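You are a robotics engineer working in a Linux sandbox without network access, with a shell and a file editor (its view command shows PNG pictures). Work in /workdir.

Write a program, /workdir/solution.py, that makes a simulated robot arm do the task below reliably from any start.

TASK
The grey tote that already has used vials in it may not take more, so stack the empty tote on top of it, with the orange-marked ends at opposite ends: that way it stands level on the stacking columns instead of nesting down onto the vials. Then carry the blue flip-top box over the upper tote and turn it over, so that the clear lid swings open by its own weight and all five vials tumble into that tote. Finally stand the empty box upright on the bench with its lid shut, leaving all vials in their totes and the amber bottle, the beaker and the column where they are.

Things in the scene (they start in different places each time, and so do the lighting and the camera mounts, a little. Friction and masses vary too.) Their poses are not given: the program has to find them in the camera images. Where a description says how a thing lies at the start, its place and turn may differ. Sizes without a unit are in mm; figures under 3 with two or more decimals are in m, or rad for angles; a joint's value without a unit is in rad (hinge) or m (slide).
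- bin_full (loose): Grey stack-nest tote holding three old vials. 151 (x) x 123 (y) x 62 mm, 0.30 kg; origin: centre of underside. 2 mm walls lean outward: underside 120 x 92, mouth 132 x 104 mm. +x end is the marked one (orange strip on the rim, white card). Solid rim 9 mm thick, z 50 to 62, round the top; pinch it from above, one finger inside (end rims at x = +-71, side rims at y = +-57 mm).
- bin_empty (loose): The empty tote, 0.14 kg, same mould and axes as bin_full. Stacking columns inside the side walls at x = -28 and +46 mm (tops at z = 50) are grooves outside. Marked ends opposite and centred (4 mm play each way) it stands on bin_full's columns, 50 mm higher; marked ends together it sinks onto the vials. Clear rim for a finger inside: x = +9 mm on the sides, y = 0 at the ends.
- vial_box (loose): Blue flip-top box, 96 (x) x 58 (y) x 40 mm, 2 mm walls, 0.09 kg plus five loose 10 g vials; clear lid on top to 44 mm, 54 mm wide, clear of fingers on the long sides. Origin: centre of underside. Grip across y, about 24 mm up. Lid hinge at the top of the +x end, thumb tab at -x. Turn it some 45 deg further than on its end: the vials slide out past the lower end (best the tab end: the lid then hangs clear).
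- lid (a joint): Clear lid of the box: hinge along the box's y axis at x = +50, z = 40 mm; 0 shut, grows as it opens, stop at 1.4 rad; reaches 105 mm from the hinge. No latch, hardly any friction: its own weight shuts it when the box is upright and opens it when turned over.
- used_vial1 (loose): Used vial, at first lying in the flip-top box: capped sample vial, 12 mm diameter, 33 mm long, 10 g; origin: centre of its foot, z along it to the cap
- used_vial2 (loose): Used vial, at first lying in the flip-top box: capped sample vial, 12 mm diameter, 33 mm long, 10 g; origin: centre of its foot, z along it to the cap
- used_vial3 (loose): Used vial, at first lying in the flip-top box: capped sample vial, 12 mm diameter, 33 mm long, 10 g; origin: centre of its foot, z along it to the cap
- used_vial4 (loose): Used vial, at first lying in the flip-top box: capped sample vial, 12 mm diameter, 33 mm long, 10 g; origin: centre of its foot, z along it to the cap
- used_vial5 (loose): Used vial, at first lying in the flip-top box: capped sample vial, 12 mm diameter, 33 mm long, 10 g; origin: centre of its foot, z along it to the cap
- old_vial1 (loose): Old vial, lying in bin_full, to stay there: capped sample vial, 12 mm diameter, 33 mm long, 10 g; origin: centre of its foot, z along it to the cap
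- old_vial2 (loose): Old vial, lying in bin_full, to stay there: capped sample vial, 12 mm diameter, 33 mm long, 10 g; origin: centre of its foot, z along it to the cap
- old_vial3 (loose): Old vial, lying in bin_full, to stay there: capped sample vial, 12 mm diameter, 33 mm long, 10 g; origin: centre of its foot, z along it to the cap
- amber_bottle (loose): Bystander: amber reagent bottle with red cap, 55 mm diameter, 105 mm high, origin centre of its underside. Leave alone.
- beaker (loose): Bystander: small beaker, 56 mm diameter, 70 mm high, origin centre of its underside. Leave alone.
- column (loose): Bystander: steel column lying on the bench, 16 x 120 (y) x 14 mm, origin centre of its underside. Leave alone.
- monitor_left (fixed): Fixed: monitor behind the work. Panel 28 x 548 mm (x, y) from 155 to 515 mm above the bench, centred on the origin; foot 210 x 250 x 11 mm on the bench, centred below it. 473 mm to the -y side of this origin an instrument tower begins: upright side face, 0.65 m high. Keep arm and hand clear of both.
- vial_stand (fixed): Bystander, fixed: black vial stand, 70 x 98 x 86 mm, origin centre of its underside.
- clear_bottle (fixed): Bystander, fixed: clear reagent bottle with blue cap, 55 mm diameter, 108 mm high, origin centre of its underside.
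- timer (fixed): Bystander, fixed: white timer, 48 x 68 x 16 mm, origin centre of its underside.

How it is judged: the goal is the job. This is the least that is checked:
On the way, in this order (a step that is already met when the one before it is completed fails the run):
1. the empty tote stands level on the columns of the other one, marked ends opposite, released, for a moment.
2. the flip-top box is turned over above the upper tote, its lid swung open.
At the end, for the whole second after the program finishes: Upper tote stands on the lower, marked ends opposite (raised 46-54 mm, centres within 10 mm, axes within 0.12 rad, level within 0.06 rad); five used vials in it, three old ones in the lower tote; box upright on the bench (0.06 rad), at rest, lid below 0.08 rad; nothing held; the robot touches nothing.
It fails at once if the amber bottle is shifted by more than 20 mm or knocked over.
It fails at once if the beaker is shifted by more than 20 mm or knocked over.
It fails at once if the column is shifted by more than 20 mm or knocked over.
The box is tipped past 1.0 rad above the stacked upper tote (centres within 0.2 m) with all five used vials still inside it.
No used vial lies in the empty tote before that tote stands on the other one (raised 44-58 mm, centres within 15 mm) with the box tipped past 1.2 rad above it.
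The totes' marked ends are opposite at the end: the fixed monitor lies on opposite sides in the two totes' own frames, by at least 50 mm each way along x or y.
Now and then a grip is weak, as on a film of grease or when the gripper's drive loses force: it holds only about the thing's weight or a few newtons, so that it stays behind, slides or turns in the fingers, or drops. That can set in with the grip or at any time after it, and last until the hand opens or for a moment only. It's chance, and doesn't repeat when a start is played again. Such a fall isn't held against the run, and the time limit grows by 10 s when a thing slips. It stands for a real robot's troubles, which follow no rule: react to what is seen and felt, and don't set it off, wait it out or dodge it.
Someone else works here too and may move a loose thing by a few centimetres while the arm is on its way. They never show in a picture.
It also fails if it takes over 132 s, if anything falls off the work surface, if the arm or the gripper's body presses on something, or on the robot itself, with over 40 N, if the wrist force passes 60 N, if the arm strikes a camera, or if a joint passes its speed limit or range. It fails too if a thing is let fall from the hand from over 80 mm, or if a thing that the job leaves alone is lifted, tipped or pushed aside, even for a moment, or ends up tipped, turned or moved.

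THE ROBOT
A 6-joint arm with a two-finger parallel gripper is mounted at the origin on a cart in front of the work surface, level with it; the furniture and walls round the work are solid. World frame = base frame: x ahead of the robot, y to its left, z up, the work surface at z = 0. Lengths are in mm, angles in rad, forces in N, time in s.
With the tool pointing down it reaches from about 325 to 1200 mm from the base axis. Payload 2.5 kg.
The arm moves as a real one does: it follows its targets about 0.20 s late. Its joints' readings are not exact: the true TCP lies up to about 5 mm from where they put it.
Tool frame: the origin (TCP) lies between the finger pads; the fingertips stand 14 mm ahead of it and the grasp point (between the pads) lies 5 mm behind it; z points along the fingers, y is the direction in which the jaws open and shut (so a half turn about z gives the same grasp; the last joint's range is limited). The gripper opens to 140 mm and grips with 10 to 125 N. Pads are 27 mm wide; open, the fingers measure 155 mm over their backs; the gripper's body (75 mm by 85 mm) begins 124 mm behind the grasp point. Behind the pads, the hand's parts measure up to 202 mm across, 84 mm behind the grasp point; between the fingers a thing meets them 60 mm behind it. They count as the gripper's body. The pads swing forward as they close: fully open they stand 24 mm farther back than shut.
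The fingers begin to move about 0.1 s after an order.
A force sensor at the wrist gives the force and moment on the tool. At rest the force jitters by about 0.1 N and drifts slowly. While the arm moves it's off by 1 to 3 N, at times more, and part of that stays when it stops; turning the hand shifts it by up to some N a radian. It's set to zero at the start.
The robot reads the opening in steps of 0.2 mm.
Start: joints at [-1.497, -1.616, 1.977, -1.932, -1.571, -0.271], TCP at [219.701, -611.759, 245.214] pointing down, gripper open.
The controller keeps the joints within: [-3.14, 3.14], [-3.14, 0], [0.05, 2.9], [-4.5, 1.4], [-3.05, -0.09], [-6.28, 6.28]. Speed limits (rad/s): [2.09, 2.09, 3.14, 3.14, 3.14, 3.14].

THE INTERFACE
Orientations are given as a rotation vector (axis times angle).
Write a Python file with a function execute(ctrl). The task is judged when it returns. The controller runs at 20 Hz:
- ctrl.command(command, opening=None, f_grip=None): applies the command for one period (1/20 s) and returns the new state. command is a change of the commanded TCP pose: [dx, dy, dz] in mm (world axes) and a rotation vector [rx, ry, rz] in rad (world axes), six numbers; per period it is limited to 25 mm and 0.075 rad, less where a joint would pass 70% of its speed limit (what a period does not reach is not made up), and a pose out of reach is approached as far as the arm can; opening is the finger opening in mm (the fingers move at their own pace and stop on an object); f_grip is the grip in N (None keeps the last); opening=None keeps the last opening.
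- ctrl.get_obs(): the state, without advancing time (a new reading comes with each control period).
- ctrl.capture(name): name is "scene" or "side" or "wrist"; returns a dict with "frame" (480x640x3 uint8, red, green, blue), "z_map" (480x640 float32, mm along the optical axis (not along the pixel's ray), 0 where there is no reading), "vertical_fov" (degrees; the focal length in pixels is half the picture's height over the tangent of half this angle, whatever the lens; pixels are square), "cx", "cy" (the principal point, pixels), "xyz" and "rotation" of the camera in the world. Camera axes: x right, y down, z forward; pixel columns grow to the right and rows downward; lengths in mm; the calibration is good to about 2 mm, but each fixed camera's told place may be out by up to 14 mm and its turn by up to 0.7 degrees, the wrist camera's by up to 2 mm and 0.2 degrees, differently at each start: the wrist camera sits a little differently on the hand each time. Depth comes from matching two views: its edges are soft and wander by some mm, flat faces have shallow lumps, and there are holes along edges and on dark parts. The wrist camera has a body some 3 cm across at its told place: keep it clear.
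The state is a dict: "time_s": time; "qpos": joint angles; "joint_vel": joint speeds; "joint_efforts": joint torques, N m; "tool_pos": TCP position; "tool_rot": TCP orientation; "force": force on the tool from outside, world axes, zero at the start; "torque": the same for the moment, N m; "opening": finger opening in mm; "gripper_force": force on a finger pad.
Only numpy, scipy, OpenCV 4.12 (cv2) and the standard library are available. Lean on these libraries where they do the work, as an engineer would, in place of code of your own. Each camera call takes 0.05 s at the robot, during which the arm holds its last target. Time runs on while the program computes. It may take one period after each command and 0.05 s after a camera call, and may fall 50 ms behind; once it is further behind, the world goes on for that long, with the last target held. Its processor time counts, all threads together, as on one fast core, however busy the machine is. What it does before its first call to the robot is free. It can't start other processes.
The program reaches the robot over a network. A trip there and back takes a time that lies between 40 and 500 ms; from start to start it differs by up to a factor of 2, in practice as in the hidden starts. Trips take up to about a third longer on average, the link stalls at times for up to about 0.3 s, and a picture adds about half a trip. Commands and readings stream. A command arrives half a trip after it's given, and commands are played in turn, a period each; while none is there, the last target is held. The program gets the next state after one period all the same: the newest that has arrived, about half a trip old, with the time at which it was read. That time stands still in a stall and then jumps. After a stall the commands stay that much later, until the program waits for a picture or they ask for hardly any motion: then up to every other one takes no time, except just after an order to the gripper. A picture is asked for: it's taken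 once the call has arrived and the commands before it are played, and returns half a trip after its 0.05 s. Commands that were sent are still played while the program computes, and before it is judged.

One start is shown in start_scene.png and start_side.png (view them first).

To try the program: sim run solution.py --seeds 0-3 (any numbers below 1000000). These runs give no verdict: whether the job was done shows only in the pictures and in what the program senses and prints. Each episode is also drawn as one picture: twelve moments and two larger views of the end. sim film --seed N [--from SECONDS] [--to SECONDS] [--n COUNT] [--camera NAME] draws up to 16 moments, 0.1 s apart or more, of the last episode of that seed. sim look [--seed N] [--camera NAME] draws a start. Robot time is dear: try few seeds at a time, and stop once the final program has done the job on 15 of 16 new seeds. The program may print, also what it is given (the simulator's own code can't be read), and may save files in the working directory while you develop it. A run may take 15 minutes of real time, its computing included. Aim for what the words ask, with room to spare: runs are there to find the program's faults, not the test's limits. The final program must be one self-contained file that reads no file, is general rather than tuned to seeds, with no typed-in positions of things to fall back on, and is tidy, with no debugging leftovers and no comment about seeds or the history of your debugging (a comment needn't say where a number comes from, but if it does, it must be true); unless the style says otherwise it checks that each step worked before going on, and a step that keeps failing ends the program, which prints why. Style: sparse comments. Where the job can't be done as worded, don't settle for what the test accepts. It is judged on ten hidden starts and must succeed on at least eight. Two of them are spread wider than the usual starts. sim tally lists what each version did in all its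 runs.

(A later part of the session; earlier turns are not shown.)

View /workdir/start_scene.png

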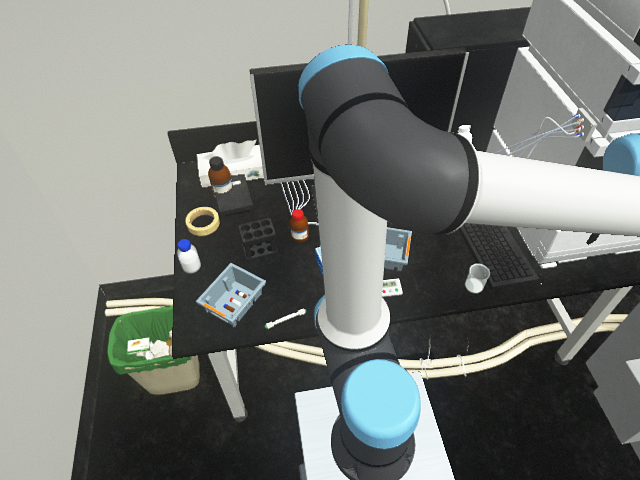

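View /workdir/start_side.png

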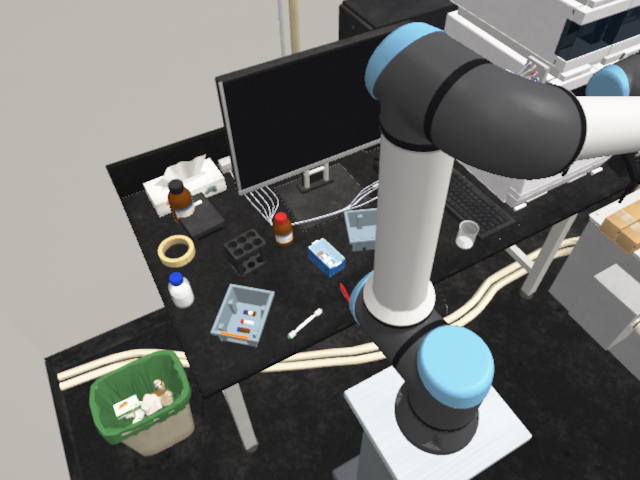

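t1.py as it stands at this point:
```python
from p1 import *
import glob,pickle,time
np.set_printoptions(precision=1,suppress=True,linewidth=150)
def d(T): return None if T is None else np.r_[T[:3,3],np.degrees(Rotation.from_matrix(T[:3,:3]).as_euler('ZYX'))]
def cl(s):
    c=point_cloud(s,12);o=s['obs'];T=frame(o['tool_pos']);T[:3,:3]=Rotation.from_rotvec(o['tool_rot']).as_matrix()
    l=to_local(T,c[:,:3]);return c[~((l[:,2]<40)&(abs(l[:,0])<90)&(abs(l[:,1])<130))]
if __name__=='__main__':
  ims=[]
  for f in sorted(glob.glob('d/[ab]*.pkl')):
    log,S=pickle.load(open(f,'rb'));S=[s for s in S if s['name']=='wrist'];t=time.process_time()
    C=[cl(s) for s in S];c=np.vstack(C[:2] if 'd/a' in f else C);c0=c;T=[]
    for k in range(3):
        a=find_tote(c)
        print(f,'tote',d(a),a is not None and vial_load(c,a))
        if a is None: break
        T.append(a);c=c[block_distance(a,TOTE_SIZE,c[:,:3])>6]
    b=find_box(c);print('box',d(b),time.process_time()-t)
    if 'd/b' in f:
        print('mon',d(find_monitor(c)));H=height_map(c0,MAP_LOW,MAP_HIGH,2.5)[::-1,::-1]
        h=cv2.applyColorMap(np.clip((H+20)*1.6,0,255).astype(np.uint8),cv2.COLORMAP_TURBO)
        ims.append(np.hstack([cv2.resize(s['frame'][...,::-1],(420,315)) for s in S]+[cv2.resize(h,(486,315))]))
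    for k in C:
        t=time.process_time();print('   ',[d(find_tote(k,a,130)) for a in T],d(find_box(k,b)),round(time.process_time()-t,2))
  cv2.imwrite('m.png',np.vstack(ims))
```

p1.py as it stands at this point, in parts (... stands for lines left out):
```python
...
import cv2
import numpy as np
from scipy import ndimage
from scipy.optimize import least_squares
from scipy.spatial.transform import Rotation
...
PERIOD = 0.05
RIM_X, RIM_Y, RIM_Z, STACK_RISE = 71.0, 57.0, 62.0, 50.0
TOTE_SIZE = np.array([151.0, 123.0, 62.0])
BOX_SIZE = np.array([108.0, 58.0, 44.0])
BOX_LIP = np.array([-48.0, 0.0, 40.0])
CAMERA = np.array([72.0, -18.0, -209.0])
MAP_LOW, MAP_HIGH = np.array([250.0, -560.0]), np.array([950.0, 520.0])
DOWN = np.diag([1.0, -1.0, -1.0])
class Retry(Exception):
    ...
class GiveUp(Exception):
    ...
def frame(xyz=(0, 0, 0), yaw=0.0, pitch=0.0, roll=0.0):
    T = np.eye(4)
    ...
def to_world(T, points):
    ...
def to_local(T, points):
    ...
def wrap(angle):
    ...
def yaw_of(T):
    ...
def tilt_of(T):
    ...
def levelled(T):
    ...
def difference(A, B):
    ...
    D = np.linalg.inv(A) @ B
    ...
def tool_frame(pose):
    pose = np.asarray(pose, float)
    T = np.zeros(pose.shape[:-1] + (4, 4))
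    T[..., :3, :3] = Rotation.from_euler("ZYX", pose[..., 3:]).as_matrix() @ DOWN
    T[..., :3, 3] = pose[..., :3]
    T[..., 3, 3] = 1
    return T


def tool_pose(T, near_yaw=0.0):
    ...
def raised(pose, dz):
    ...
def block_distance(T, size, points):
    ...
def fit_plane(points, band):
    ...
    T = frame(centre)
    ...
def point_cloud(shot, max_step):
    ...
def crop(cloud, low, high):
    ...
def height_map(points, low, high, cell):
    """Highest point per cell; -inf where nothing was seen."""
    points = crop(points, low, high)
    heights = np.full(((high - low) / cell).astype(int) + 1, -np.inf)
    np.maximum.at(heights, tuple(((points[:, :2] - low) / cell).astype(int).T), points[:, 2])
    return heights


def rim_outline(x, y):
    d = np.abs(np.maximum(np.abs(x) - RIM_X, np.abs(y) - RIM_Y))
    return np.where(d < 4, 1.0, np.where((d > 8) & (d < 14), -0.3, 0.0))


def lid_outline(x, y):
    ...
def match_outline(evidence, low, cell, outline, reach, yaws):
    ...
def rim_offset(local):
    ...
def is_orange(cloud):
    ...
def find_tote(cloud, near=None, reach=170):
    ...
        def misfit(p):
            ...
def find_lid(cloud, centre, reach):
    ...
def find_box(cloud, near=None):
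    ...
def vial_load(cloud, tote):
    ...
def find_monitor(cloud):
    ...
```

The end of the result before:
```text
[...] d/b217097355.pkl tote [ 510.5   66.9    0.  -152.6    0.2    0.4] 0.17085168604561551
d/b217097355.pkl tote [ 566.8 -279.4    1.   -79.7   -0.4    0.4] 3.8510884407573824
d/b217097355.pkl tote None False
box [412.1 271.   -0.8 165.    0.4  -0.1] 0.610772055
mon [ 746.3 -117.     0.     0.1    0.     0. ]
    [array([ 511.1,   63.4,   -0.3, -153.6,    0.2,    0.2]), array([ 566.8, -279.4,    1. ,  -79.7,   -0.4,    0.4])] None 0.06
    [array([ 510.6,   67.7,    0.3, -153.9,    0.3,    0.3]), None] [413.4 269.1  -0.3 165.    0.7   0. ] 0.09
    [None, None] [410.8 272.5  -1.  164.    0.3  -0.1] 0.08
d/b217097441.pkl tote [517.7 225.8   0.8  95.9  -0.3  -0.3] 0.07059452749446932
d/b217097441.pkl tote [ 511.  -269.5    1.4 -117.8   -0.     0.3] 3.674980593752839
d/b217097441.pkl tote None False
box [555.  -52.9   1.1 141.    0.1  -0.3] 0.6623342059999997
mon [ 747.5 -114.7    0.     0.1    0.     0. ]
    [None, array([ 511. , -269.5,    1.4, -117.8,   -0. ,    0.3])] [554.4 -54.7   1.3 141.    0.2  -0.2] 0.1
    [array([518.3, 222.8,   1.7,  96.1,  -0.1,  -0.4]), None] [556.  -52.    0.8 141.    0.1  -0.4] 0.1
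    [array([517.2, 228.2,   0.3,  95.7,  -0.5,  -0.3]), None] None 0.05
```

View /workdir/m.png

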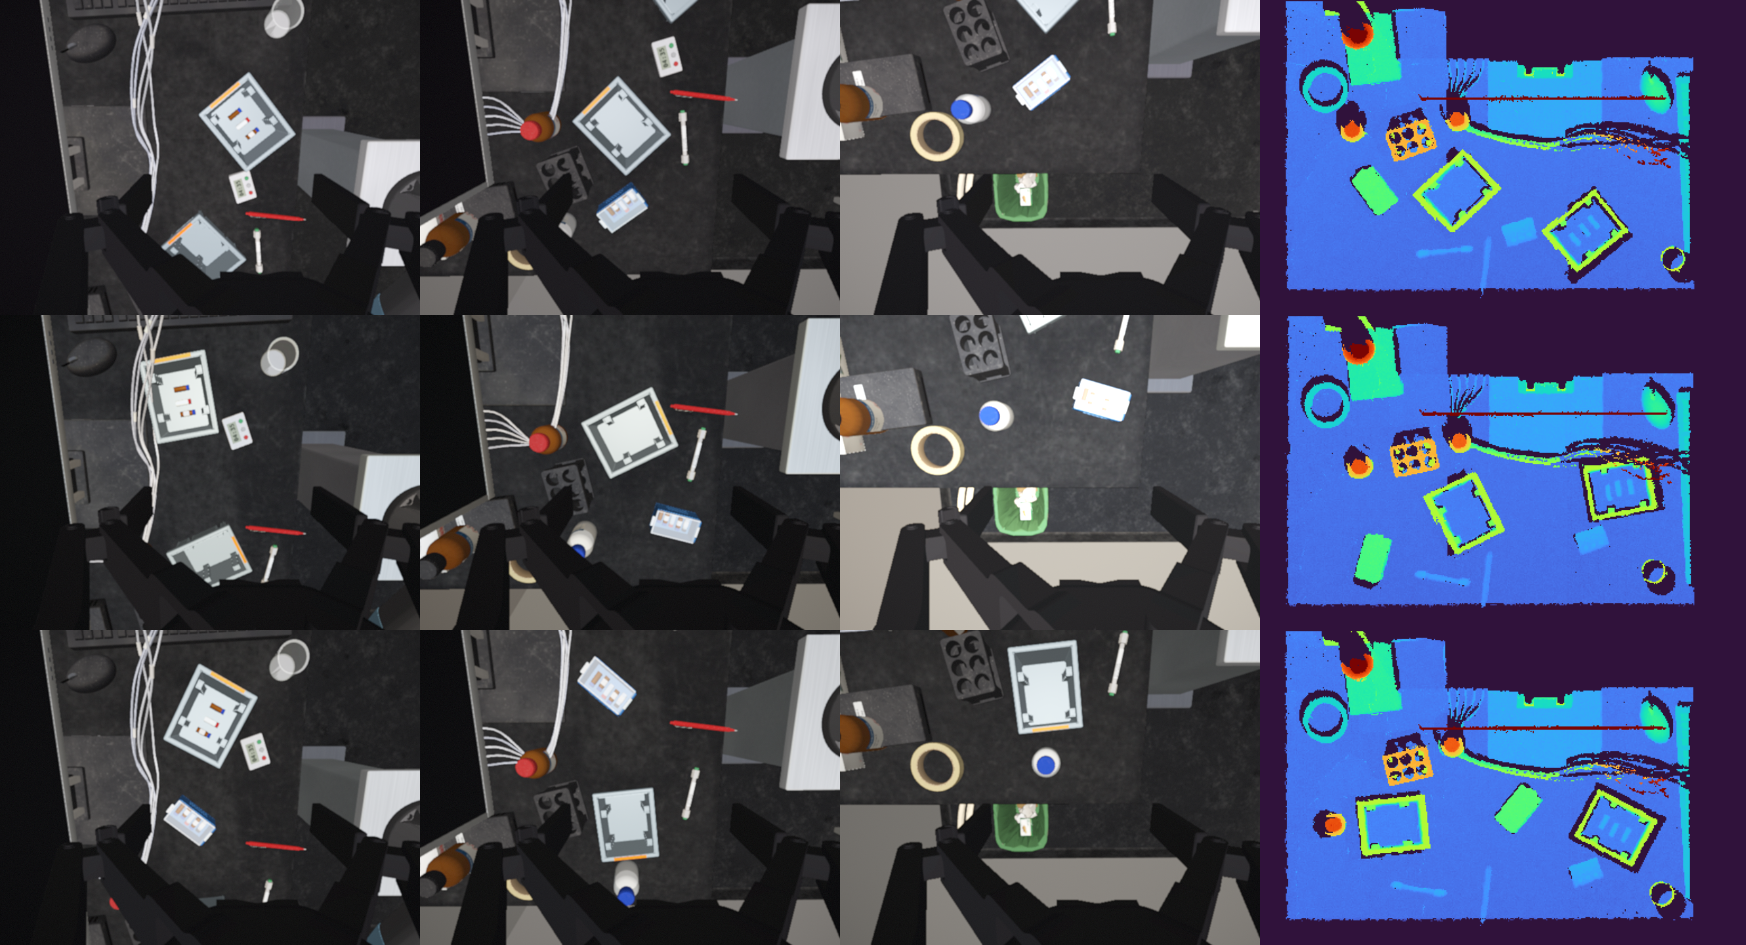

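```bash
cd /workdir; cat > p2.py <<'E'


# ---------------------------------------------------------------- robot model

SHOULDER = np.array([0.0, 0.0, 181.0])
UPPER_ARM, FOREARM, WRIST_OFFSET, WRIST_LINK, HAND_LENGTH = 613.0, 571.0, 174.0, 120.0, 345.6
JOINT_LOW = np.array([-3.0, -3.0, 0.2, -4.35, -2.8, -6.0])
JOINT_HIGH = np.array([3.0, -0.1, 2.8, 1.25, -0.34, 6.0])
JOINT_SPEED = 0.5 * np.array([2.09, 2.09, 3.14, 3.14, 3.14, 3.14])


def unit(v):
    return v / np.maximum(np.linalg.norm(v, axis=-1, keepdims=True), 1e-9)


def inverse_kinematics(poses, T):
    """Elbow-up joint angles, the arm plane's normal, and the elbow and wrist within that plane."""
    axis = T[:, :3, 2]
    centre = T[:, :3, 3] - HAND_LENGTH * axis
    radius = np.maximum(np.hypot(centre[:, 0], centre[:, 1]), WRIST_OFFSET)
    q1 = np.arctan2(centre[:, 1], centre[:, 0]) - np.arcsin(WRIST_OFFSET / radius)
    out = np.c_[np.cos(q1), np.sin(q1), 0 * q1]
    left = np.c_[-np.sin(q1), np.cos(q1), 0 * q1]
    link = unit(np.cross(axis, left))
    wrist = centre - WRIST_LINK * link - WRIST_OFFSET * left
    r, h = (wrist * out).sum(1), wrist[:, 2] - SHOULDER[2]
    q3 = np.arccos(np.clip((r * r + h * h - UPPER_ARM ** 2 - FOREARM ** 2) / (2 * UPPER_ARM * FOREARM), -1, 1))
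    q2 = -np.arctan2(h, r) - np.arctan2(FOREARM * np.sin(q3), UPPER_ARM + FOREARM * np.cos(q3))
    q4 = -np.pi / 2 - np.arctan2(link[:, 2], (link * out).sum(1)) - q2 - q3
    q5 = -np.arccos(np.clip((axis * left).sum(1), -1, 1))
    turn = q1 - poses[:, 3]
    q6 = turn + wrap(np.arctan2(-(T[:, :3, 1] * link).sum(1), (T[:, :3, 0] * link).sum(1)) - turn)
    elbow = SHOULDER + UPPER_ARM * (np.cos(q2)[:, None] * out - np.sin(q2)[:, None] * [0, 0, 1])
    return np.c_[q1, q2, q3, q4, q5, q6], left, elbow, wrist


def pad_setback(opening):
    return 100 - np.sqrt(100 ** 2 - (opening / 2 - 5) ** 2)


def hand_balls(opening):
    """Balls (x, y, z, radius) in the tool frame that cover the pads, and the rest of the hand."""
    half, back = opening / 2, pad_setback(opening)
    pads = [(x, side * (half + 4), z - back, 6) for side in (-1, 1) for x in (-9, 9) for z in (9, -8, -26, -45)]
    rest = [(0, 0, -165, 52), (0, 0, -210, 52), (0, 0, -255, 56), (0, 0, -300, 56), (0, 0, -365, 60), (*CAMERA, 32)]
    for side in (-1, 1):
        rest += [(0, side * (half + 15), -66 - back, 20), (0, side * (half / 2 + 32), -103 - back / 2, 24),
                 (0, side * 46, -145, 26)]
    return np.array(pads, float), np.array(rest, float)


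def block_balls(size, in_hand):
    grid = np.mgrid[-0.5:0.5:5j, -0.5:0.5:4j, 0:1:2j].reshape(3, -1).T * size
    return np.c_[to_world(in_hand, grid), np.zeros(len(grid))]


def segment_distance(points, a, b):
    a, d = a[:, None], (b - a)[:, None]
    t = np.clip(((points - a) * d).sum(-1) / (d * d).sum(-1), 0, 1)
    return np.linalg.norm(points - a - t[..., None] * d, axis=-1)


def interpolate(waypoints, step):
    """Poses along the straight legs, no point of the hand moving much more than step between them."""
    legs = [np.array(waypoints[:1])]
    for a, b in zip(waypoints, waypoints[1:]):
        length = np.linalg.norm((b - a) * [1, 1, 1, 150, 300, 300])
        legs.append(np.linspace(a, b, int(length / step) + 2)[1:])
    return np.vstack(legs)


# ---------------------------------------------------------------- obstacles and planning

class DistanceField:
    def __init__(self, points, cell, top, solid_below):
        self.cell, self.low = cell, np.r_[MAP_LOW, 0]
        heights = height_map(points, MAP_LOW, MAP_HIGH, cell)[..., None]
        levels = np.arange(cell / 2, top, cell)
        filled = levels < heights + cell / 2 if solid_below else np.abs(levels - heights) < cell
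        self.grid = ndimage.distance_transform_edt(~filled) * cell - 1

    def __call__(self, points):
        index = (points - self.low) / self.cell - 0.5
        inside = np.clip(index, 0, np.array(self.grid.shape) - 1)
        distance = ndimage.map_coordinates(self.grid, np.moveaxis(inside, -1, 0), order=1)
        return distance + np.abs(index - inside).max(-1) * self.cell


class Bench:
    """The poses of the things to handle, and everything the robot must keep clear of."""

    SIZES = {"lower": TOTE_SIZE, "upper": TOTE_SIZE, "box": BOX_SIZE}

    def __init__(self, cloud):
        totes, rest = [], cloud
        for _ in range(2):
            tote = find_tote(rest)
            if tote is None:
                raise Retry("a tote was not found")
            totes.append(tote)
            rest = rest[(rest[:, 2] < 5) | (block_distance(tote, TOTE_SIZE, rest[:, :3]) > 7)]
        totes.sort(key=lambda tote: vial_load(cloud, tote))
        box = find_box(rest)
        if box is None:
            raise Retry("the box was not found")
        self.things = {"upper": totes[0], "lower": totes[1], "box": box}

        rest = rest[rest[:, 2] > 7]
        self.monitor = find_monitor(rest)
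        self.fixtures = [(self.monitor @ frame([0, 0, 150]), (40, 560, 375)),
                         (self.monitor @ frame([0, -668, 0]), (760, 400, 660))]
        rest = rest[block_distance(box, BOX_SIZE, rest[:, :3]) > 7]
        rest = crop(rest[block_distance(*self.fixtures[0], rest[:, :3]) > 3], MAP_LOW, MAP_HIGH)
        tubing = self.find_tubing(rest)
        self.solid = DistanceField(rest[~tubing], 5, 180, True)
        self.tubing = DistanceField(rest[tubing], 12, 360, False)

        top = np.isfinite(height_map(cloud, MAP_LOW, MAP_HIGH, 5))
        self.edge_distance = 5 * ndimage.distance_transform_edt(ndimage.binary_closing(top, np.ones((9, 9))))

    @staticmethod
    def find_tubing(cloud):
        """Mask of the long, pale strands that hang above the bench."""
        index = ((cloud[:, :3] - np.r_[MAP_LOW, 0]) / 7).astype(int)
        pale = (cloud[:, 3:].min(1) > 0.8 * cloud[:, 3:].max(1)) & (cloud[:, 3] > 110) & (cloud[:, 2] > 28)
        grid = np.zeros(index.max(0) + 1, bool)
        grid[tuple(index[pale].T)] = True
        labels, _ = ndimage.label(ndimage.maximum_filter(grid, 3))
        long = [i + 1 for i, span in enumerate(ndimage.find_objects(labels)) if 7 * (span[1].stop - span[1].start) > 280]
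        return np.isin(labels[tuple(index.T)], long)

    def distance(self, points, ignore=None):
        blocks = self.fixtures + [(T, self.SIZES[name]) for name, T in self.things.items() if name != ignore]
        return np.min([self.solid(points)] + [block_distance(T, size, points) for T, size in blocks], axis=0)

    def clearance(self, poses, opening, ignore=None, load=None):
        """Room to spare at each tool pose; negative where the robot collides or cannot reach."""
        shape, poses = np.shape(poses)[:-1], np.reshape(poses, (-1, 6))
        T = tool_frame(poses)
        q, left, elbow, wrist = inverse_kinematics(poses, T)
        pads, hand = hand_balls(opening)
        low = pads if load is None else np.vstack([pads, load])
        along = unit(elbow - wrist)
        centre = T[:, :3, 3] - HAND_LENGTH * T[:, :3, 2]
        knuckle = wrist + WRIST_OFFSET * left
        arm = np.stack([knuckle + 0.15 * (knuckle - centre), (knuckle + centre) / 2, wrist + 90 * left, wrist + 10 * left]
                       + [wrist + 39 * left + d * along for d in (80, 160, 240)], 1)
        points = np.concatenate([to_world(T, np.vstack([low, hand])[:, :3]), arm], 1)
        radii = np.r_[low[:, 3], hand[:, 3], np.full(arm.shape[1], 64)]
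        room = (self.distance(points, ignore) - radii).min(1)
        # Things may stand in the tubing itself, so it is avoided only where there is a choice.
        room = np.minimum(room, 9 + 0.5 * np.maximum((self.tubing(points) - radii).min(1), -4))
        body, body_radii = points[:, len(low):-3], radii[len(low):-3]
        shoulder = np.tile(SHOULDER, (len(poses), 1))
        for a, b, radius in ((0 * shoulder, shoulder, 100), (shoulder, shoulder + 200 * left, 95),
                             (shoulder + 176 * left, elbow + 176 * left, 70)):
            room = np.minimum(room, (segment_distance(body, a, b) - body_radii - radius).min(1))
        forearm = segment_distance(body[:, :len(hand)], elbow + 39 * left, wrist + 39 * left) - hand[:, 3] - 48
        limits = 300 * np.minimum(q - JOINT_LOW, JOINT_HIGH - q)
        return np.min([room, forearm.min(1), limits.min(1), (body[..., 2] - body_radii).min(1),
                       np.hypot(centre[:, 0], centre[:, 1]) - 250], axis=0).reshape(shape)

    def route(self, start, goal, opening, ignore, load, lean):
        """Waypoints up, across and down; the first roomy one of some ever wider detours."""
        best = (-np.inf, None)
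        lowest = max(start[2], goal[2])
        for height in [lowest] + [z for z in (150, 185, 220, 290) if z > lowest + 15]:
            a, b = raised(start, height - start[2]), raised(goal, height - goal[2])
            shafts = np.vstack([interpolate([start, a], 25)[1:], interpolate([goal, b], 25)[1:]])
            ends = self.clearance(shafts, opening, ignore, load).min()
            for detour in range(3):
                middle = np.array([a, b])
                if detour > 0:
                    middle[:, 4] = lean
                if detour > 1:
                    middle[:, 0] = self.monitor[0, 3] - 260
                across = [a, *middle, b]
                room = min(self.clearance(interpolate(across, 20), opening, ignore, load).min(), ends + 20)
                if room > best[0] + 2:
                    best = (room, [start, *across, goal])
                if room > 18:
                    return best[1]
        if best[0] < 0:
            raise Retry("there is no clear way for the arm")
        return best[1]

    def free_spots(self, name, radius):
        """Points on the bench with a clear circle round them, the roomiest first."""
        cells = np.argwhere(self.edge_distance[::4, ::4] > radius + 20)
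        spots = np.c_[MAP_LOW + 20 * cells, np.full(len(cells), 3.0)]
        spots = spots[spots[:, 0] < self.monitor[0, 3] - 110]
        room = self.distance(spots, name)
        order = np.argsort(-room)
        return spots[order[room[order] > radius]] * [1, 1, 0]


# ---------------------------------------------------------------- motion

class Arm:
    def __init__(self, ctrl):
        self.ctrl = ctrl
        self.state = ctrl.get_obs()
        self.pose = self.measured_pose(self.state["qpos"][0] - self.state["qpos"][5])
        self.opening = self.state["opening"]
        self.gripping = False

    def measured_pose(self, near_yaw):
        T = frame(self.state["tool_pos"])
        T[:3, :3] = Rotation.from_rotvec(self.state["tool_rot"]).as_matrix()
        return tool_pose(T, near_yaw)

    def unwound(self, T):
        """Tool poses for these frames that need the least turn within the last joint's range."""
        pose = tool_pose(T, self.pose[3])
        twist = pose[..., 3] - np.arctan2(pose[..., 1], pose[..., 0]) + 0.35
        pose[..., 3] -= 2 * np.pi * np.sign(twist) * (np.abs(twist) > 4.4)
        return pose

    def wait(self, seconds):
        for _ in range(round(seconds / PERIOD)):
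            self.state = self.ctrl.command(np.zeros(6))

    def settle(self):
        for _ in range(30):
            distance, angle = difference(tool_frame(self.pose), tool_frame(self.measured_pose(0)))
            if distance < 0.4 and angle < 0.003:
                return
            self.wait(PERIOD)
        if distance > 3 or angle > 0.02:
            self.pose = self.measured_pose(self.pose[3])

    def step(self, pose):
        turn = tool_frame(pose)[:3, :3] @ tool_frame(self.pose)[:3, :3].T
        self.state = self.ctrl.command(np.r_[pose[:3] - self.pose[:3], Rotation.from_matrix(turn).as_rotvec()])
        self.pose = pose.copy()

    def move(self, waypoints, speed=330.0, turn_rate=1.3, max_force=None):
        """Follow the waypoints; brake if the grip is lost or the wrist feels more than max_force."""
        path = interpolate([self.pose, *waypoints], 5)
        joints = inverse_kinematics(path, tool_frame(path))[0]
        change = np.diff(path, axis=0)
        spans = np.max([np.linalg.norm(change[:, :3], axis=1) / speed, np.linalg.norm(change[:, 3:], axis=1) / turn_rate,
                        (np.abs(np.diff(joints, axis=0)) / JOINT_SPEED).max(1)], axis=0)
        # Lingering at corners keeps the smoothing from cutting them.
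        moving = spans > 1e-6
        path, spans = np.vstack([path[:1], path[1:][moving]]), spans[moving]
        heading = unit(change[moving] * [1, 1, 1, 150, 300, 300])
        spans[1:] += 0.15 * ((heading[1:] * heading[:-1]).sum(1) < 0.8)
        times = np.r_[0, np.cumsum(spans)]
        ticks = np.arange(-3 * PERIOD, times[-1] + 5 * PERIOD, PERIOD)
        samples = np.column_stack([np.interp(ticks, times, column) for column in path.T])
        samples = ndimage.convolve1d(samples, np.hanning(11) / np.hanning(11).sum(), axis=0, mode="nearest")
        rest_force = self.state["force"]
        for i, pose in enumerate(samples):
            self.step(pose)
            if max_force and np.linalg.norm(self.state["force"] - rest_force) > max_force:
                for earlier in samples[i::-1]:
                    self.step(earlier)
                raise Retry("the hand met something on the way")
            if self.gripping and self.state["opening"] < self.opening - 5:
                for ahead in (0.8, 1.4, 1.8, 2.0):
                    self.step(np.array([np.interp(i + ahead, np.arange(len(samples)), c) for c in samples.T]))
                self.gripping = False
                raise Retry("the grip was lost")

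    def set_fingers(self, opening, force=None):
        """Move the fingers and wait until they have stopped."""
        self.gripping = False
        before = self.state["opening"]
        self.state = self.ctrl.command(np.zeros(6), opening, force)
        still = self.state
        for _ in range(40):
            self.wait(PERIOD)
            now = self.state["opening"]
            if abs(now - still["opening"]) > 0.3 or abs(now - before) < 1:
                still = self.state
            if abs(now - opening) < 1.5 or self.state["time_s"] - still["time_s"] > 0.2:
                break
        self.opening = self.state["opening"]

    def look(self):
        """What the wrist camera sees from here, without the fingers."""
        self.wait(0.3)
        cloud = point_cloud(self.ctrl.capture("wrist"), 12)
        self.wait(PERIOD)
        x, y, z = to_local(tool_frame(self.pose), cloud[:, :3]).T
        beyond = np.abs(y) - self.state["opening"] / 2
        z = z + pad_setback(self.state["opening"])
        pads = (np.abs(x) < 18) & (beyond > -3) & (beyond < 14) & (z < 20)
        links = (np.abs(x) < 40) & (np.abs(y) < 115) & (z < -45) & ((z < -95) | (cloud[:, 3:].max(1) < 80))
        return cloud[~(pads | links)]
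E
cat > p3.py <<'E'


# ---------------------------------------------------------------- the job

class Grip:
    """Where the tool sits in a thing's frame, and how the fingers take it there."""

    def __init__(self, point, yaw, lean, width, opening, force, bonus=0.0):
        self.tool = tool_frame([*point, yaw, lean, 0]) @ frame([0, 0, 5 + pad_setback(width)])
        self.lean, self.width, self.opening, self.force, self.bonus = lean, width, opening, force, bonus


def box_grip(degrees):
    """The hand leans over the hinge, its camera toward the tab."""
    return Grip((3 if degrees > 40 else 0, 0, 27), np.pi, -np.radians(degrees), 58, 84, 60, degrees / 10)


# A grip across the whole tote is balanced; pinching one rim needs less room.
TOTE_GRIPS = [Grip((0, 0, 59), yaw, 0, 123, 140, 40, 12) for yaw in (0, np.pi)] + [
    Grip((x, y, 65), yaw + flip, 0, 9, 34, 70) for flip in (0, np.pi)
    for x, y, yaw in ((9, RIM_Y, 0), (9, -RIM_Y, 0), (RIM_X, 0, np.pi / 2), (-RIM_X, 0, np.pi / 2))]
POUR_GRIPS = [box_grip(degrees) for degrees in (62, 54, 46)]
SHIFT_GRIPS = [Grip((0, 0, 29), yaw, lean, 58, 80, 60, -10 * abs(lean)) for yaw in (0, np.pi) for lean in (0, 0.35, -0.35)]
CARRY_TIP, POUR_TIP = np.radians(30), np.radians(142)
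HOVER = 52.0
TRIES = 4


def pour_path(tote, yaw, in_hand, gap, count):
    """Tool frames that roll the box over its tab-end lip, just above the tote's mouth."""
    frames = []
    for tip in np.linspace(CARRY_TIP, POUR_TIP, count):
        lip = frame(tote[:3, 3], yaw) @ frame([20, 0, RIM_Z + gap + 40 * max(np.cos(tip), 0)], 0, -tip)
        frames.append(lip @ frame(-BOX_LIP))
    return np.array(frames) @ np.linalg.inv(in_hand)


class Job:
    def __init__(self, ctrl):
        self.arm = Arm(ctrl)
        self.bench = None
        self.held = self.grip = self.in_hand = self.taken_from = None

    def say(self, text):
        print(f"{self.arm.state['time_s']:6.1f} s  {text}")

    def run(self):
        for step in (self.survey, self.stack_totes, self.empty_box):
            for tries_left in reversed(range(TRIES)):
                try:
                    step()
                    break
                except Retry as trouble:
                    self.say(f"{step.__name__}: {trouble}")
                    self.free_hand()
                    if not tries_left:
                        raise GiveUp(f"{step.__name__} keeps failing: {trouble}")

    # -- moving and handling

    def load(self):
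        return block_balls(Bench.SIZES[self.held], self.in_hand) if self.held else None

    def room(self, poses):
        return self.bench.clearance(poses, self.arm.opening, self.held, self.load())

    def travel(self, goal):
        lean = min(self.grip.lean + CARRY_TIP, 0) if self.held == "box" else 0
        route = self.bench.route(self.arm.pose, goal, self.arm.opening, self.held, self.load(), lean)
        self.arm.move(route, *((240, 1.1) if self.held else ()))

    def grip_room(self, name, poses, grip):
        """Least room on the way down to a grip, for each of the thing's poses."""
        tool = self.arm.unwound(poses @ grip.tool)
        shaft = np.stack([raised(tool, dz) for dz in (0, 25, HOVER, 110)])
        return self.bench.clearance(shaft, grip.opening, name).min(0)

    def locate(self, name, cloud):
        near = self.bench.things[name]
        for other, T in self.bench.things.items():
            if other != name and not (name, other) == ("upper", "lower"):
                cloud = cloud[block_distance(T, Bench.SIZES[other], cloud[:, :3]) > 4]
        pose = find_box(cloud, near) if name == "box" else find_tote(cloud, near, 140)
        if pose is None or np.linalg.norm(pose[:2, 3] - near[:2, 3]) > 90:
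            raise Retry(f"lost sight of the {name}")
        self.bench.things[name] = pose
        DBG("locate", name, pose, difference(near, pose))
        return pose

    def pick(self, name, choose):
        """Take a thing with the grip that choose() returns, aiming again if it has been moved."""
        arm, things = self.arm, self.bench.things
        for _ in range(TRIES):
            grip, expected = choose(), things[name]
            DBG("grip", grip.tool, grip.width, self.grip_room(name, expected, grip))
            if abs(arm.opening - grip.opening) > 2:
                arm.set_fingers(grip.opening)
            self.travel(raised(arm.unwound(self.resting(expected) @ grip.tool), HOVER))
            distance, angle = difference(expected, self.locate(name, arm.look()))
            if distance < 8 and angle < 0.1:
                break
        else:
            raise Retry(f"the {name} does not stay put")
        self.taken_from = self.resting(things[name])
        target = tool_pose(self.taken_from @ grip.tool, arm.pose[3])
        arm.move([raised(target, HOVER - 8), target], speed=70, max_force=15)
        arm.wait(0.2)
        arm.set_fingers(0, grip.force)
        DBG("closed", arm.opening, arm.state["gripper_force"], arm.state["force"])
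        self.grip = grip
        if abs(arm.opening - grip.width) > 5:
            raise Retry(f"the fingers missed the {name}")
        self.held, self.in_hand, arm.gripping = name, np.linalg.inv(grip.tool), True
        arm.move([raised(target, 22)], speed=80)
        self.check_held(arm.look())

    @staticmethod
    def resting(pose):
        return levelled(pose) if tilt_of(pose) < 0.04 else pose

    def check_held(self, cloud):
        """Measure how the thing sits in the hand; it must not have slipped far."""
        tool = tool_frame(self.arm.pose)
        expected = tool @ self.in_hand
        around = cloud[block_distance(expected, Bench.SIZES[self.held], cloud[:, :3]) < 25]
        around[:, :3] = to_local(expected, around[:, :3])
        if self.held == "box":
            offset = find_lid(around, np.array([0, 0, BOX_SIZE[2]]), 45)
        else:
            offset = find_tote(around, np.eye(4), 110)
        if offset is None:
            raise Retry(f"the {self.held} is not where it was gripped")
        self.in_hand = self.in_hand @ offset
        self.bench.things[self.held] = tool @ self.in_hand
        distance, angle = difference(np.eye(4), self.grip.tool @ self.in_hand)
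        DBG("held", offset, distance, angle, self.arm.state["gripper_force"])
        if distance > 9 or angle > 0.14:
            raise Retry(f"the {self.held} slipped in the fingers")

    def above(self, pose, height):
        return raised(self.arm.unwound(pose @ np.linalg.inv(self.in_hand)), height)

    def set_down(self, pose):
        """Lower the held thing onto pose from close above, let go and rise."""
        arm = self.arm
        target = tool_pose(pose @ np.linalg.inv(self.in_hand), arm.pose[3])
        arm.move([raised(target, 16)], speed=120)
        arm.move([raised(target, 1)], speed=25, max_force=15)
        arm.settle()
        DBG("down", arm.state["force"])
        arm.set_fingers(self.grip.opening)
        self.bench.things[self.held], self.held = pose, None
        arm.move([raised(target, HOVER)], speed=150)

    def free_hand(self):
        """After trouble: put back what is still held, open the fingers and rise."""
        if self.held and self.arm.gripping:
            try:
                self.travel(self.above(self.taken_from, 25))
                self.set_down(self.taken_from)
                return
            except Retry as trouble:
                self.say(f"putting back: {trouble}")
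        if self.held:
            self.bench.things[self.held] = self.taken_from
        self.held = None
        if self.grip:
            self.arm.set_fingers(self.grip.opening)
            self.arm.move([raised(self.arm.pose, HOVER)], speed=150)

    # -- steps

    def scan(self):
        clouds = []
        for y in sorted((-210, 80, 350), key=lambda y: y * (1 if self.arm.pose[1] < 80 else -1)):
            view = np.array([490, y, 320, -np.pi / 2, 0, 0])
            if self.bench:
                self.travel(self.arm.unwound(tool_frame(view)))
            else:
                self.arm.move([view], speed=400)
            clouds.append(crop(self.arm.look(), MAP_LOW, MAP_HIGH))
        return np.vstack(clouds)

    def survey(self):
        self.bench = Bench(self.scan())
        self.say("found both totes and the box")

    def seat(self):
        return levelled(self.bench.things["lower"]) @ frame([0, 0, STACK_RISE], np.pi)

    def choose_tote_grip(self):
        poses = np.array([self.bench.things["upper"], self.seat()])
        rooms = [self.grip_room("upper", poses, grip).min() for grip in TOTE_GRIPS]
        DBG("tote rooms", np.array(rooms))
        merits = [min(room, 12) + grip.bonus * (room > 3) for room, grip in zip(rooms, TOTE_GRIPS)]
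        if max(rooms) < 0:
            raise Retry("there is no room to grip the tote")
        return TOTE_GRIPS[np.argmax(merits)]

    def stack_totes(self):
        arm = self.arm
        self.pick("upper", self.choose_tote_grip)
        # Stop short of the lower tote, so that one picture shows it beside the held one.
        over = tool_frame(self.above(self.seat(), 45))
        views = arm.unwound(np.array([over @ frame([x, y, -z]) for z in (0, 50) for x, y in ((-95, 0), (-40, 125), (-40, -140))]))
        self.travel(views[np.argmax(np.minimum(self.room(views), 15))])
        cloud = arm.look()
        self.check_held(cloud)
        self.locate("lower", cloud)
        self.travel(self.above(self.seat(), 35))
        self.set_down(self.seat())
        distance, angle = difference(self.seat(), self.locate("upper", arm.look()))
        if distance > 7 or angle > 0.06:
            raise Retry("the tote does not stand on the columns")
        self.say("the totes are stacked")

    def plan_pour(self, in_hand):
        """Room, direction and gap over the rim of the best way to pour with the box held so."""
        tote = self.bench.things["upper"]
        yaws = yaw_of(tote) + np.radians(np.arange(0, 360, 10))
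        spin = np.array([frame(tote[:3, 3], yaw) @ frame(-tote[:3, 3]) for yaw in yaws])
        for gap in (10, 22, 36):
            paths = tool_pose(spin[:, None] @ pour_path(tote, 0, in_hand, gap, 8))
            rooms = self.bench.clearance(paths, 58, "box").min(1)
            best = np.argmax(np.minimum(rooms, 18) + 5 * np.abs(np.cos(yaws - yaw_of(tote))))
            if rooms[best] > 5:
                break
        DBG("pour plan", rooms[best], np.degrees(wrap(yaws[best])), gap)
        return rooms[best], yaws[best], gap

    def shift_box(self, pour_grips):
        """Stand the box where, and turned so that, a leaning hand can take it."""
        bench = self.bench
        spots = bench.free_spots("box", 68)
        spots = spots[::len(spots) // 24 + 1]
        if not len(spots):
            raise Retry("there is no free place for the box")
        places = np.array([frame(spot + [0, 0, bench.things["box"][2, 3]], yaw)
                           for spot in spots for yaw in np.radians(np.r_[45:136:15, -135:-44:15])])
        footing = np.minimum(bench.distance(places[:, :3, 3] + [0, 0, 3], "box"), 110)
        for pour_grip in pour_grips:
            rooms = np.minimum(self.grip_room("box", places, pour_grip), 20)
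            if rooms.max() > 10:
                break
        order = np.argsort(-rooms - footing / 10)[:10]
        places, rooms = places[order], rooms[order]

        def choose():
            merits = [min(self.grip_room("box", bench.things["box"], grip), 12) for grip in SHIFT_GRIPS]
            if max(merits) < 0:
                raise Retry("there is no room to grip the box")
            turns = [abs(self.arm.unwound(bench.things["box"] @ grip.tool)[3] - self.arm.pose[3]) for grip in SHIFT_GRIPS]
            return SHIFT_GRIPS[np.argmax([m + g.bonus - g.tool[0, 0] - t / 2 for m, g, t in zip(merits, SHIFT_GRIPS, turns)])]

        self.pick("box", choose)
        place = places[np.argmax(np.minimum(rooms, 2 * self.grip_room("box", places, self.grip)))]
        DBG("staging", place, rooms)
        self.travel(self.above(place, 30))
        self.check_held(self.arm.look())
        self.set_down(place)
        self.say("turned the box for the pouring grip")

    def empty_box(self):
        arm, things = self.arm, self.bench.things
        plans = {grip: self.plan_pour(np.linalg.inv(grip.tool)) for grip in POUR_GRIPS}
        merits = {grip: min(room, 12) - gap / 2 for grip, (room, _, gap) in plans.items() if room > 0}
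        if not merits:
            raise GiveUp("there is no room to turn the box over above the totes")
        grips = [grip for grip, merit in merits.items() if merit > max(merits.values()) - 3]

        def rooms():
            return [self.grip_room("box", things["box"], grip) for grip in grips]

        def choose():
            if max(rooms()) < 2:
                raise Retry("there is no room for the pouring grip")
            return grips[np.argmax(np.minimum(rooms(), 10))]

        DBG("direct", np.array(rooms()))
        if max(rooms()) < 8:
            self.shift_box(grips)
        self.pick("box", choose)

        _, yaw, gap = plans[self.grip]
        self.travel(arm.unwound(pour_path(things["upper"], yaw, self.in_hand, gap + 20, 2)[0]))
        cloud = arm.look()
        self.check_held(cloud)
        self.locate("upper", cloud)
        path = tool_pose(pour_path(things["upper"], yaw, self.in_hand, gap, 29), arm.pose[3])
        if self.bench.clearance(path, arm.opening, "box").min() < -3:
            raise Retry("the way is not clear for pouring")
        arm.move(path[:13], 150, 0.9)
        arm.move(path[13:], 150, 0.45)
        arm.wait(0.4)
        arm.look()
        self.say("poured")
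        arm.move(raised(path[::-1], 15), 200, 1.0)
        self.travel(self.above(self.taken_from, 30))
        self.check_held(arm.look())
        self.set_down(self.taken_from)
        self.locate("box", arm.look())
        tote = things["upper"]
        self.travel(arm.unwound(tool_frame([*tote[:2, 3], 200, arm.pose[3], 0, 0]) @ frame([-70, 18, 0])))
        cloud = arm.look()
        DBG("load", vial_load(cloud, self.locate("upper", cloud)))


def execute(ctrl):
    job = Job(ctrl)
    try:
        job.run()
        job.say("done")
    except GiveUp as reason:
        job.say(f"stopped: {reason}")
E
cat > dbg.py <<'E'

import pickle, time, os
np.set_printoptions(precision=1,suppress=True,linewidth=200)
_C=[None]
def DBG(*a):
    def f(x):
        if isinstance(x,np.ndarray) and x.shape==(4,4): return np.r_[x[:3,3],np.degrees(Rotation.from_matrix(x[:3,:3]).as_euler('ZYX'))]
        if isinstance(x,tuple): return [round(float(k),2) for k in x]
        return round(float(x),2) if isinstance(x,(float,np.floating)) or (isinstance(x,np.ndarray) and x.ndim==0) else x
    print('   #%.1f'%(_C[0].log[-1][0]['time_s'] if _C[0] and _C[0].log else 0),*map(f,a))
class Rec:
    def __init__(s,c): s.c=c;s.log=[];s.shots=[]
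    def get_obs(s): return s.c.get_obs()
    def command(s,*a):
        o=s.c.command(*a);s.log.append((o,a));return o
    def capture(s,n):
        c=s.c.capture(n);c['name']=n;c['obs']=s.c.get_obs();s.shots.append(c);return c
_ex=execute
def execute(ctrl):
    r=_C[0]=Rec(ctrl)
    try: _ex(r)
    finally:
        n='d/r%d.pkl'%(time.time()*1000%1e8);print('saved',n);pickle.dump((r.log,r.shots),open(n,'wb'))
E
cat > mk.sh <<'E'
cat p1.py p2.py p3.py dbg.py > dev.py
cat p1.py p2.py p3.py | grep -v '^ *DBG(' > solution.py
E
sh mk.sh; cat > t2.py <<'E'
from dev import *
from t1 import cl
import glob
ims=[]
for f in sorted(glob.glob('d/b*.pkl')):
    log,S=pickle.load(open(f,'rb'));c=crop(np.vstack([cl(s) for s in S[:3]]),MAP_LOW,MAP_HIGH)
    class C: get_obs=lambda s:S[2]['obs']
    j=Job(C());t=time.process_time();j.bench=b=Bench(c);print(f,time.process_time()-t)
    j.choose_tote_grip();b.things['upper']=j.seat();t=time.process_time()
    for g in POUR_GRIPS: j.plan_pour(np.linalg.inv(g.tool));print(j.grip_room('box',b.things['box'],g))
    print(time.process_time()-t,len(b.free_spots('box',68)))
    ims.append(cv2.resize(cv2.applyColorMap(((b.solid.grid<0).sum(2)*7).astype('u1')[::-1,::-1],cv2.COLORMAP_TURBO),None,fx=3,fy=3,interpolation=0))
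cv2.imwrite('m.png',np.hstack(ims))
E
OMP_NUM_THREADS=1 python3 t2.py
```

View /workdir/m.png

```text
d/b217096665.pkl 0.6540110650000001
   #0.0 tote rooms [26.8 26.8 21.7 33.5 28.8 33.2 21.7 33.5 28.8 33.2]
Traceback (most recent call last):
  File "/workdir/t2.py", line 10, in <module>
    for g in POUR_GRIPS: j.plan_pour(np.linalg.inv(g.tool));print(j.grip_room('box',b.things['box'],g))
                         ~~~~~~~~~~~^^^^^^^^^^^^^^^^^^^^^^^
  File "/workdir/dev.py", line 778, in plan_pour
    paths = tool_pose(spin[:, None] @ pour_path(tote, 0, in_hand, gap, 8))
  File "/workdir/dev.py", line 81, in tool_pose
    angles = Rotation.from_matrix(T[..., :3, :3] @ DOWN).as_euler("ZYX")
             ~~~~~~~~~~~~~~~~~~~~^^^^^^^^^^^^^^^^^^^^^^^
  File "scipy/spatial/transform/_rotation.pyx", line 1128, in scipy.spatial.transform._rotation.Rotation.from_matrix
ValueError: Expected `matrix` to have shape (3, 3) or (N, 3, 3), got (36, 8, 3, 3)
```

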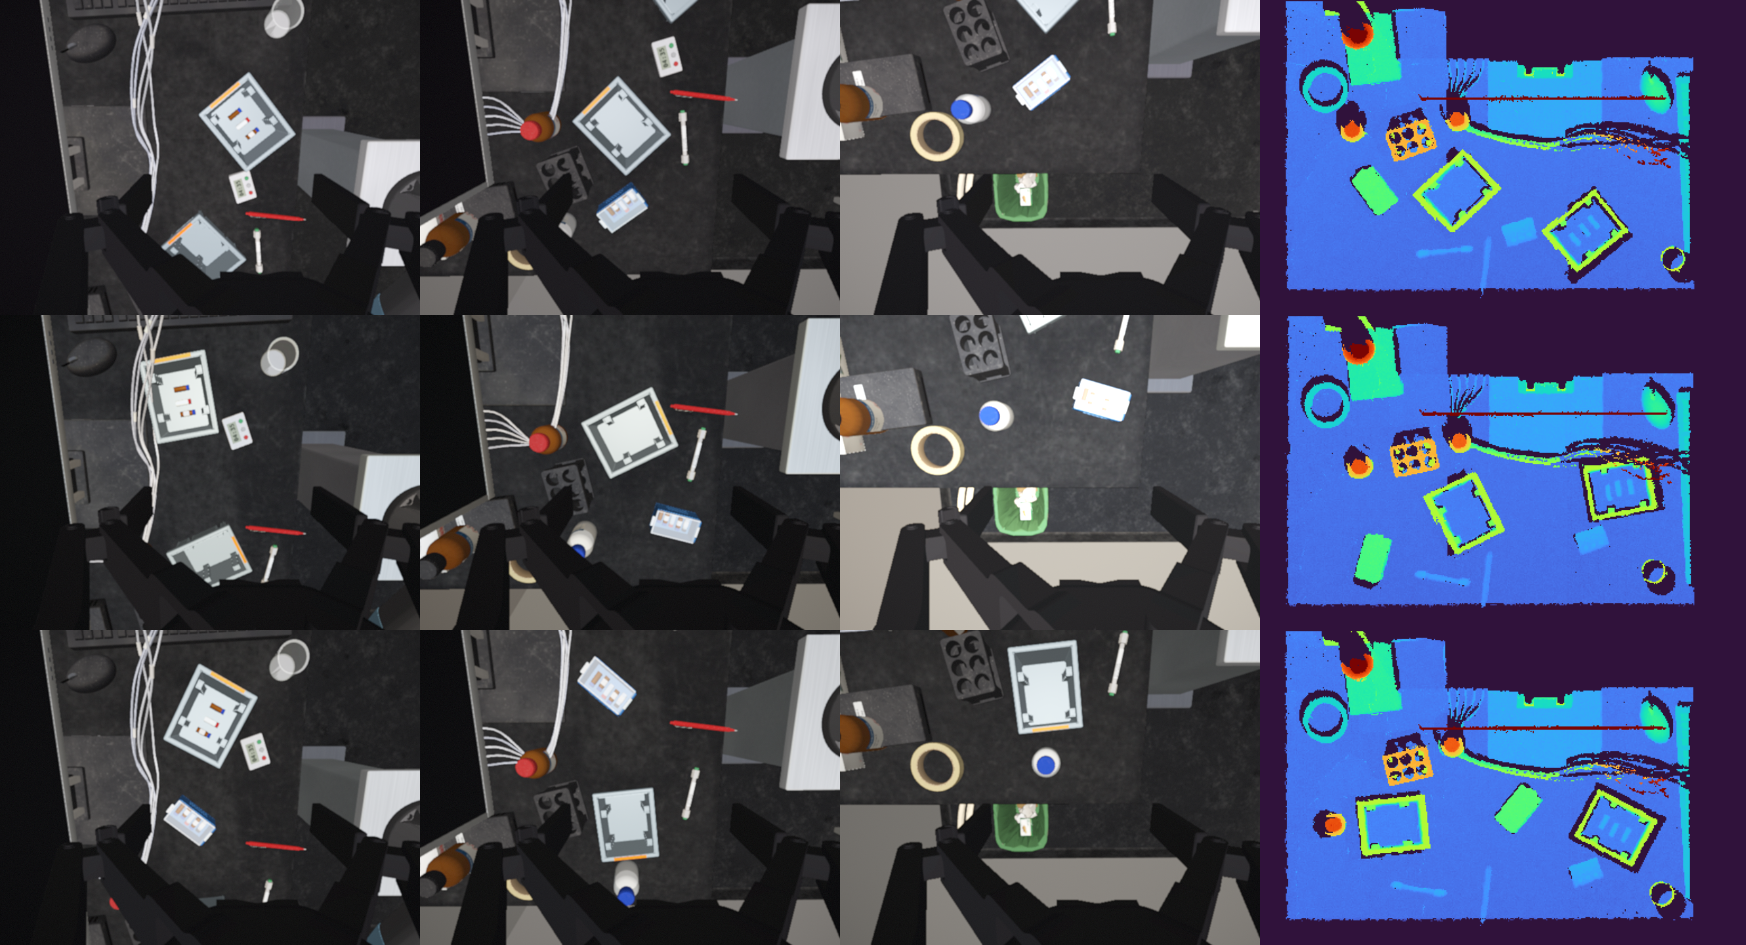

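```bash
cd /workdir; python3 - <<'E'
s=open('p1.py').read()
s=s.replace('Rotation.from_euler("ZYX", pose[..., 3:]).as_matrix() @ DOWN','Rotation.from_euler("ZXY", pose[..., [3, 5, 4]]).as_matrix() @ DOWN')
s=s.replace('''    angles = Rotation.from_matrix(T[..., :3, :3] @ DOWN).as_euler("ZYX")
''','''    angles = Rotation.from_matrix((T[..., :3, :3] @ DOWN).reshape(-1, 3, 3)).as_euler("ZXY")
    angles = angles[:, [0, 2, 1]].reshape(T.shape[:-2] + (3,))
''')
open('p1.py','w').write(s)
E
sh mk.sh; OMP_NUM_THREADS=1 python3 t2.py; python3 -c "
from dev import *
import glob
log,S=pickle.load(open(glob.glob('d/b*')[0],'rb'))
for o in log[::30]:
    class C: get_obs=lambda s:o
    p=Arm(C()).pose[None];print(1000*(inverse_kinematics(p,tool_frame(p))[0]-o['qpos']))
"
```

View /workdir/m.png

```text
d/b217096665.pkl 0.6730351469999999
   #0.0 tote rooms [26.8 26.8 21.7 33.5 28.8 33.2 21.7 33.5 28.8 33.2]
   #0.0 pour plan 29.08 -120.8 10
-51.86211155542786
   #0.0 pour plan 21.52 -120.8 10
-12.174519408003093
   #0.0 pour plan 24.4 19.2 10
1.6402578334017814
0.03562282100000003 64
d/b217097355.pkl 0.6479961570000001
   #0.0 tote rooms [10.9 10.9 31.1  1.7 34.   7.5 31.1  1.7 34.   7.5]
   #0.0 pour plan -17.35 -69.72 36
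17.52067186087162
   #0.0 pour plan -38.46 50.28 36
15.717761320176482
   #0.0 pour plan -25.4 40.28 36
15.388236308103576
0.09485416100000021 64
d/b217097441.pkl 0.6748997329999997
   #0.0 tote rooms [ 7.   7.  33.9  5.7  3.1 33.7 33.9  5.7  3.1 33.7]
   #0.0 pour plan -0.98 -77.82 36
-41.28667285762644
   #0.0 pour plan 19.68 52.18 10
17.400918053875934
   #0.0 pour plan 4.6 52.18 36
21.286586151199405
0.07397595599999995 56
[[-0.   0.5  1.  -1.6  0.  -0. ]]
[[-0.   0.5  1.1 -1.6 -0.  -0. ]]
[[ 0.   0.3  1.3 -1.5  0.   0. ]]
[[ 0.   0.2  1.3 -1.5  0.   0. ]]
```

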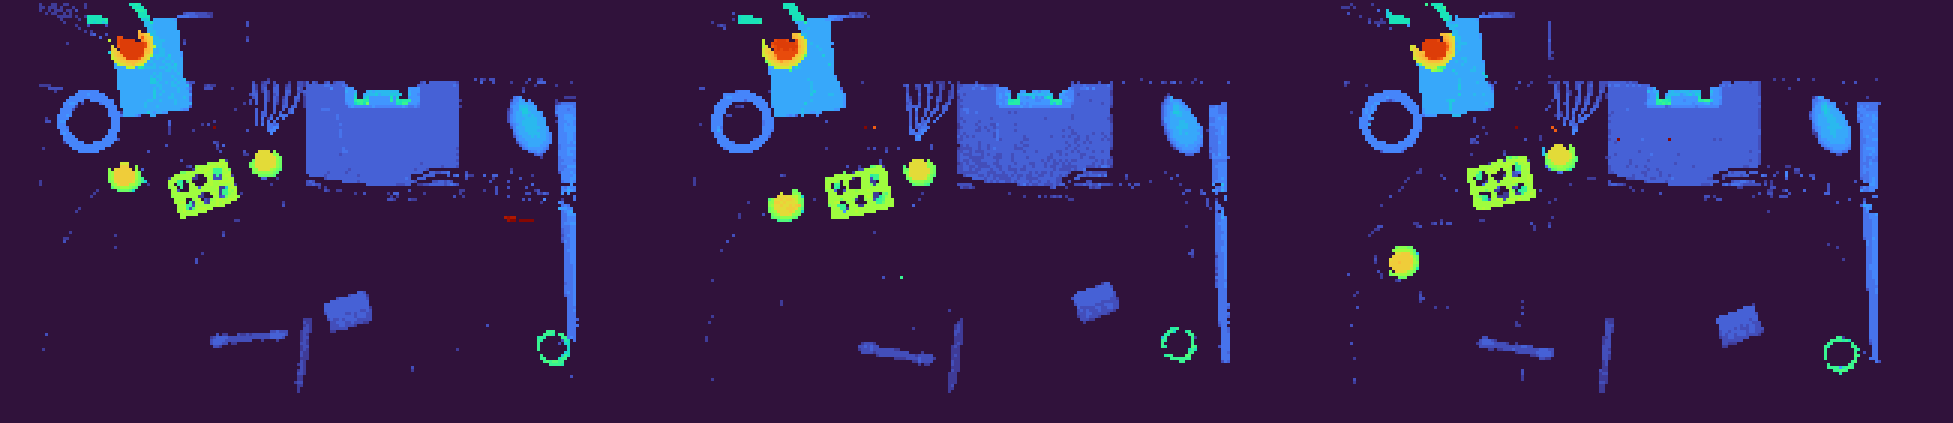

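```bash
cd /workdir; python3 - <<'E'
s=open('p2.py').read()
s=s.replace('''        tubing = self.find_tubing(rest)
''','''        rest = without_specks(rest)
        tubing = self.find_tubing(rest) | ((rest[:, 2] > TALLEST + 15) & (rest[:, 0] < self.monitor[0, 3]))
''')
open('p2.py','w').write(s)
s=open('p1.py').read()
s=s.replace('''def rim_outline''','''def without_specks(cloud):
    index = tuple(((cloud[:, :3] - cloud[:, :3].min(0)) / 6).astype(int).T)
    counts = np.zeros(np.max(index, axis=1) + 1, np.float32)
    np.add.at(counts, index, np.float32(1))
    return cloud[27 * ndimage.uniform_filter(counts, 3, mode="constant")[index] > 9]


def rim_outline''').replace("CAMERA =","TALLEST = 108.0\nCAMERA =")
open('p1.py','w').write(s)
s=open('p3.py').read()
s=s.replace("np.radians(30), np.radians(142)","np.radians(48), np.radians(142)")
open('p3.py','w').write(s)
E
sh mk.sh; cat > t3.py <<'E'
import dev
from dev import *
from t1 import cl
import glob
dev.DBG=lambda *a:0
f=sorted(glob.glob('d/b*.pkl'))[1]
log,S=pickle.load(open(f,'rb'));c=crop(np.vstack([cl(s) for s in S[:3]]),MAP_LOW,MAP_HIGH)
class C: get_obs=lambda s:S[2]['obs']
j=Job(C());j.bench=b=Bench(c)
for x in (640,580,520,460,400):
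  for g in POUR_GRIPS:
    r=[]
    for y in range(320,-380,-80):
        b.things['lower']=frame([x,y,0],1.57);b.things['upper']=j.seat()
        a=j.plan_pour(np.linalg.inv(g.tool));r.append('%4d %4d %2d'%(a[0],np.degrees(wrap(a[1])),a[2]))
    print(x,' |'.join(r))
E
python3 t3.py
```

```text
640   26  -90 10 |  26 -100 10 |  13   89 10 |  13   89 10 |   7   89 10 |   4   89 36 | -16  -70 36 |  -1  -80 36 |   0  -80 36
640   33  -90 10 |  28 -100 10 |  13 -100 10 |   6   89 10 |   7   89 22 |  -9   79 36 | -18   59 36 | -30   49 36 | -20  -80 36
640   25  -90 10 |  23 -100 10 |   7   79 10 |   4   79 36 |  -3   69 36 |  -3   69 36 | -12   49 36 | -14   39 36 | -31   29 36
580   33  -90 10 |  34  -90 10 |  30  -90 10 |  26   79 10 |  34   69 10 |  26   69 10 |  10   59 10 |   6  -70 22 |   6  -80 10
580   33  -90 10 |  32  -90 10 |  28   79 10 |  19   79 10 |  33   69 10 |  25   69 10 |  21   49 10 |   9   39 10 |   7   39 10
580   25  -90 10 |  23  -90 10 |  23   79 10 |  22   69 10 |  17   69 10 |  18   69 10 |  11   59 10 |   5   39 22 |  -3   29 36
520   34  -90 10 |  34  -90 10 |  34  -90 10 |  33  -90 10 |  34   79 10 |  33   79 10 |  23   69 10 |  33   49 10 |  10   39 10
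520   33  -90 10 |  33  -90 10 |  33  -90 10 |  26  -90 10 |  33   79 10 |  32   79 10 |  18   69 10 |  16   49 10 |  10   39 10
520   25  -90 10 |  25  -90 10 |  24  -90 10 |  25  -90 10 |  19   79 10 |  22   49 10 |  13   29 10 |   9   49 36 |  10   39 10
460   34  -90 10 |  34  -90 10 |  34  -90 10 |  34  -90 10 |  34   89 10 |  34   89 10 |  26   69 10 |  34   59 10 |  34   49 10
460   33  -90 10 |  33  -90 10 |  33  -90 10 |  33  -90 10 |  33   89 10 |  27   89 10 |  21 -120 10 |  29   59 10 |  34   49 10
460   25  -90 10 |  25  -90 10 |  25  -90 10 |  25  -90 10 |  20   89 10 |  23   59 10 |  22   39 10 |  22   29 10 |  26   49 10
400   34  -90 10 |  34  -90 10 |  34  -90 10 |  34  -90 10 |  21  -90 10 |  34   89 10 |  26   69 10 |  27   69 10 |  34   59 10
400   33  -90 10 |  33  -90 10 |  33  -90 10 |  33  -90 10 |  33   89 10 |  20   89 10 |  21   59 10 |  25   69 10 |  34   59 10
400   25  -90 10 |  25  -90 10 |  25  -90 10 |  25  -90 10 |  20   99 10 |  22   69 10 |  26   49 10 |  26   59 10 |  26   59 10
```

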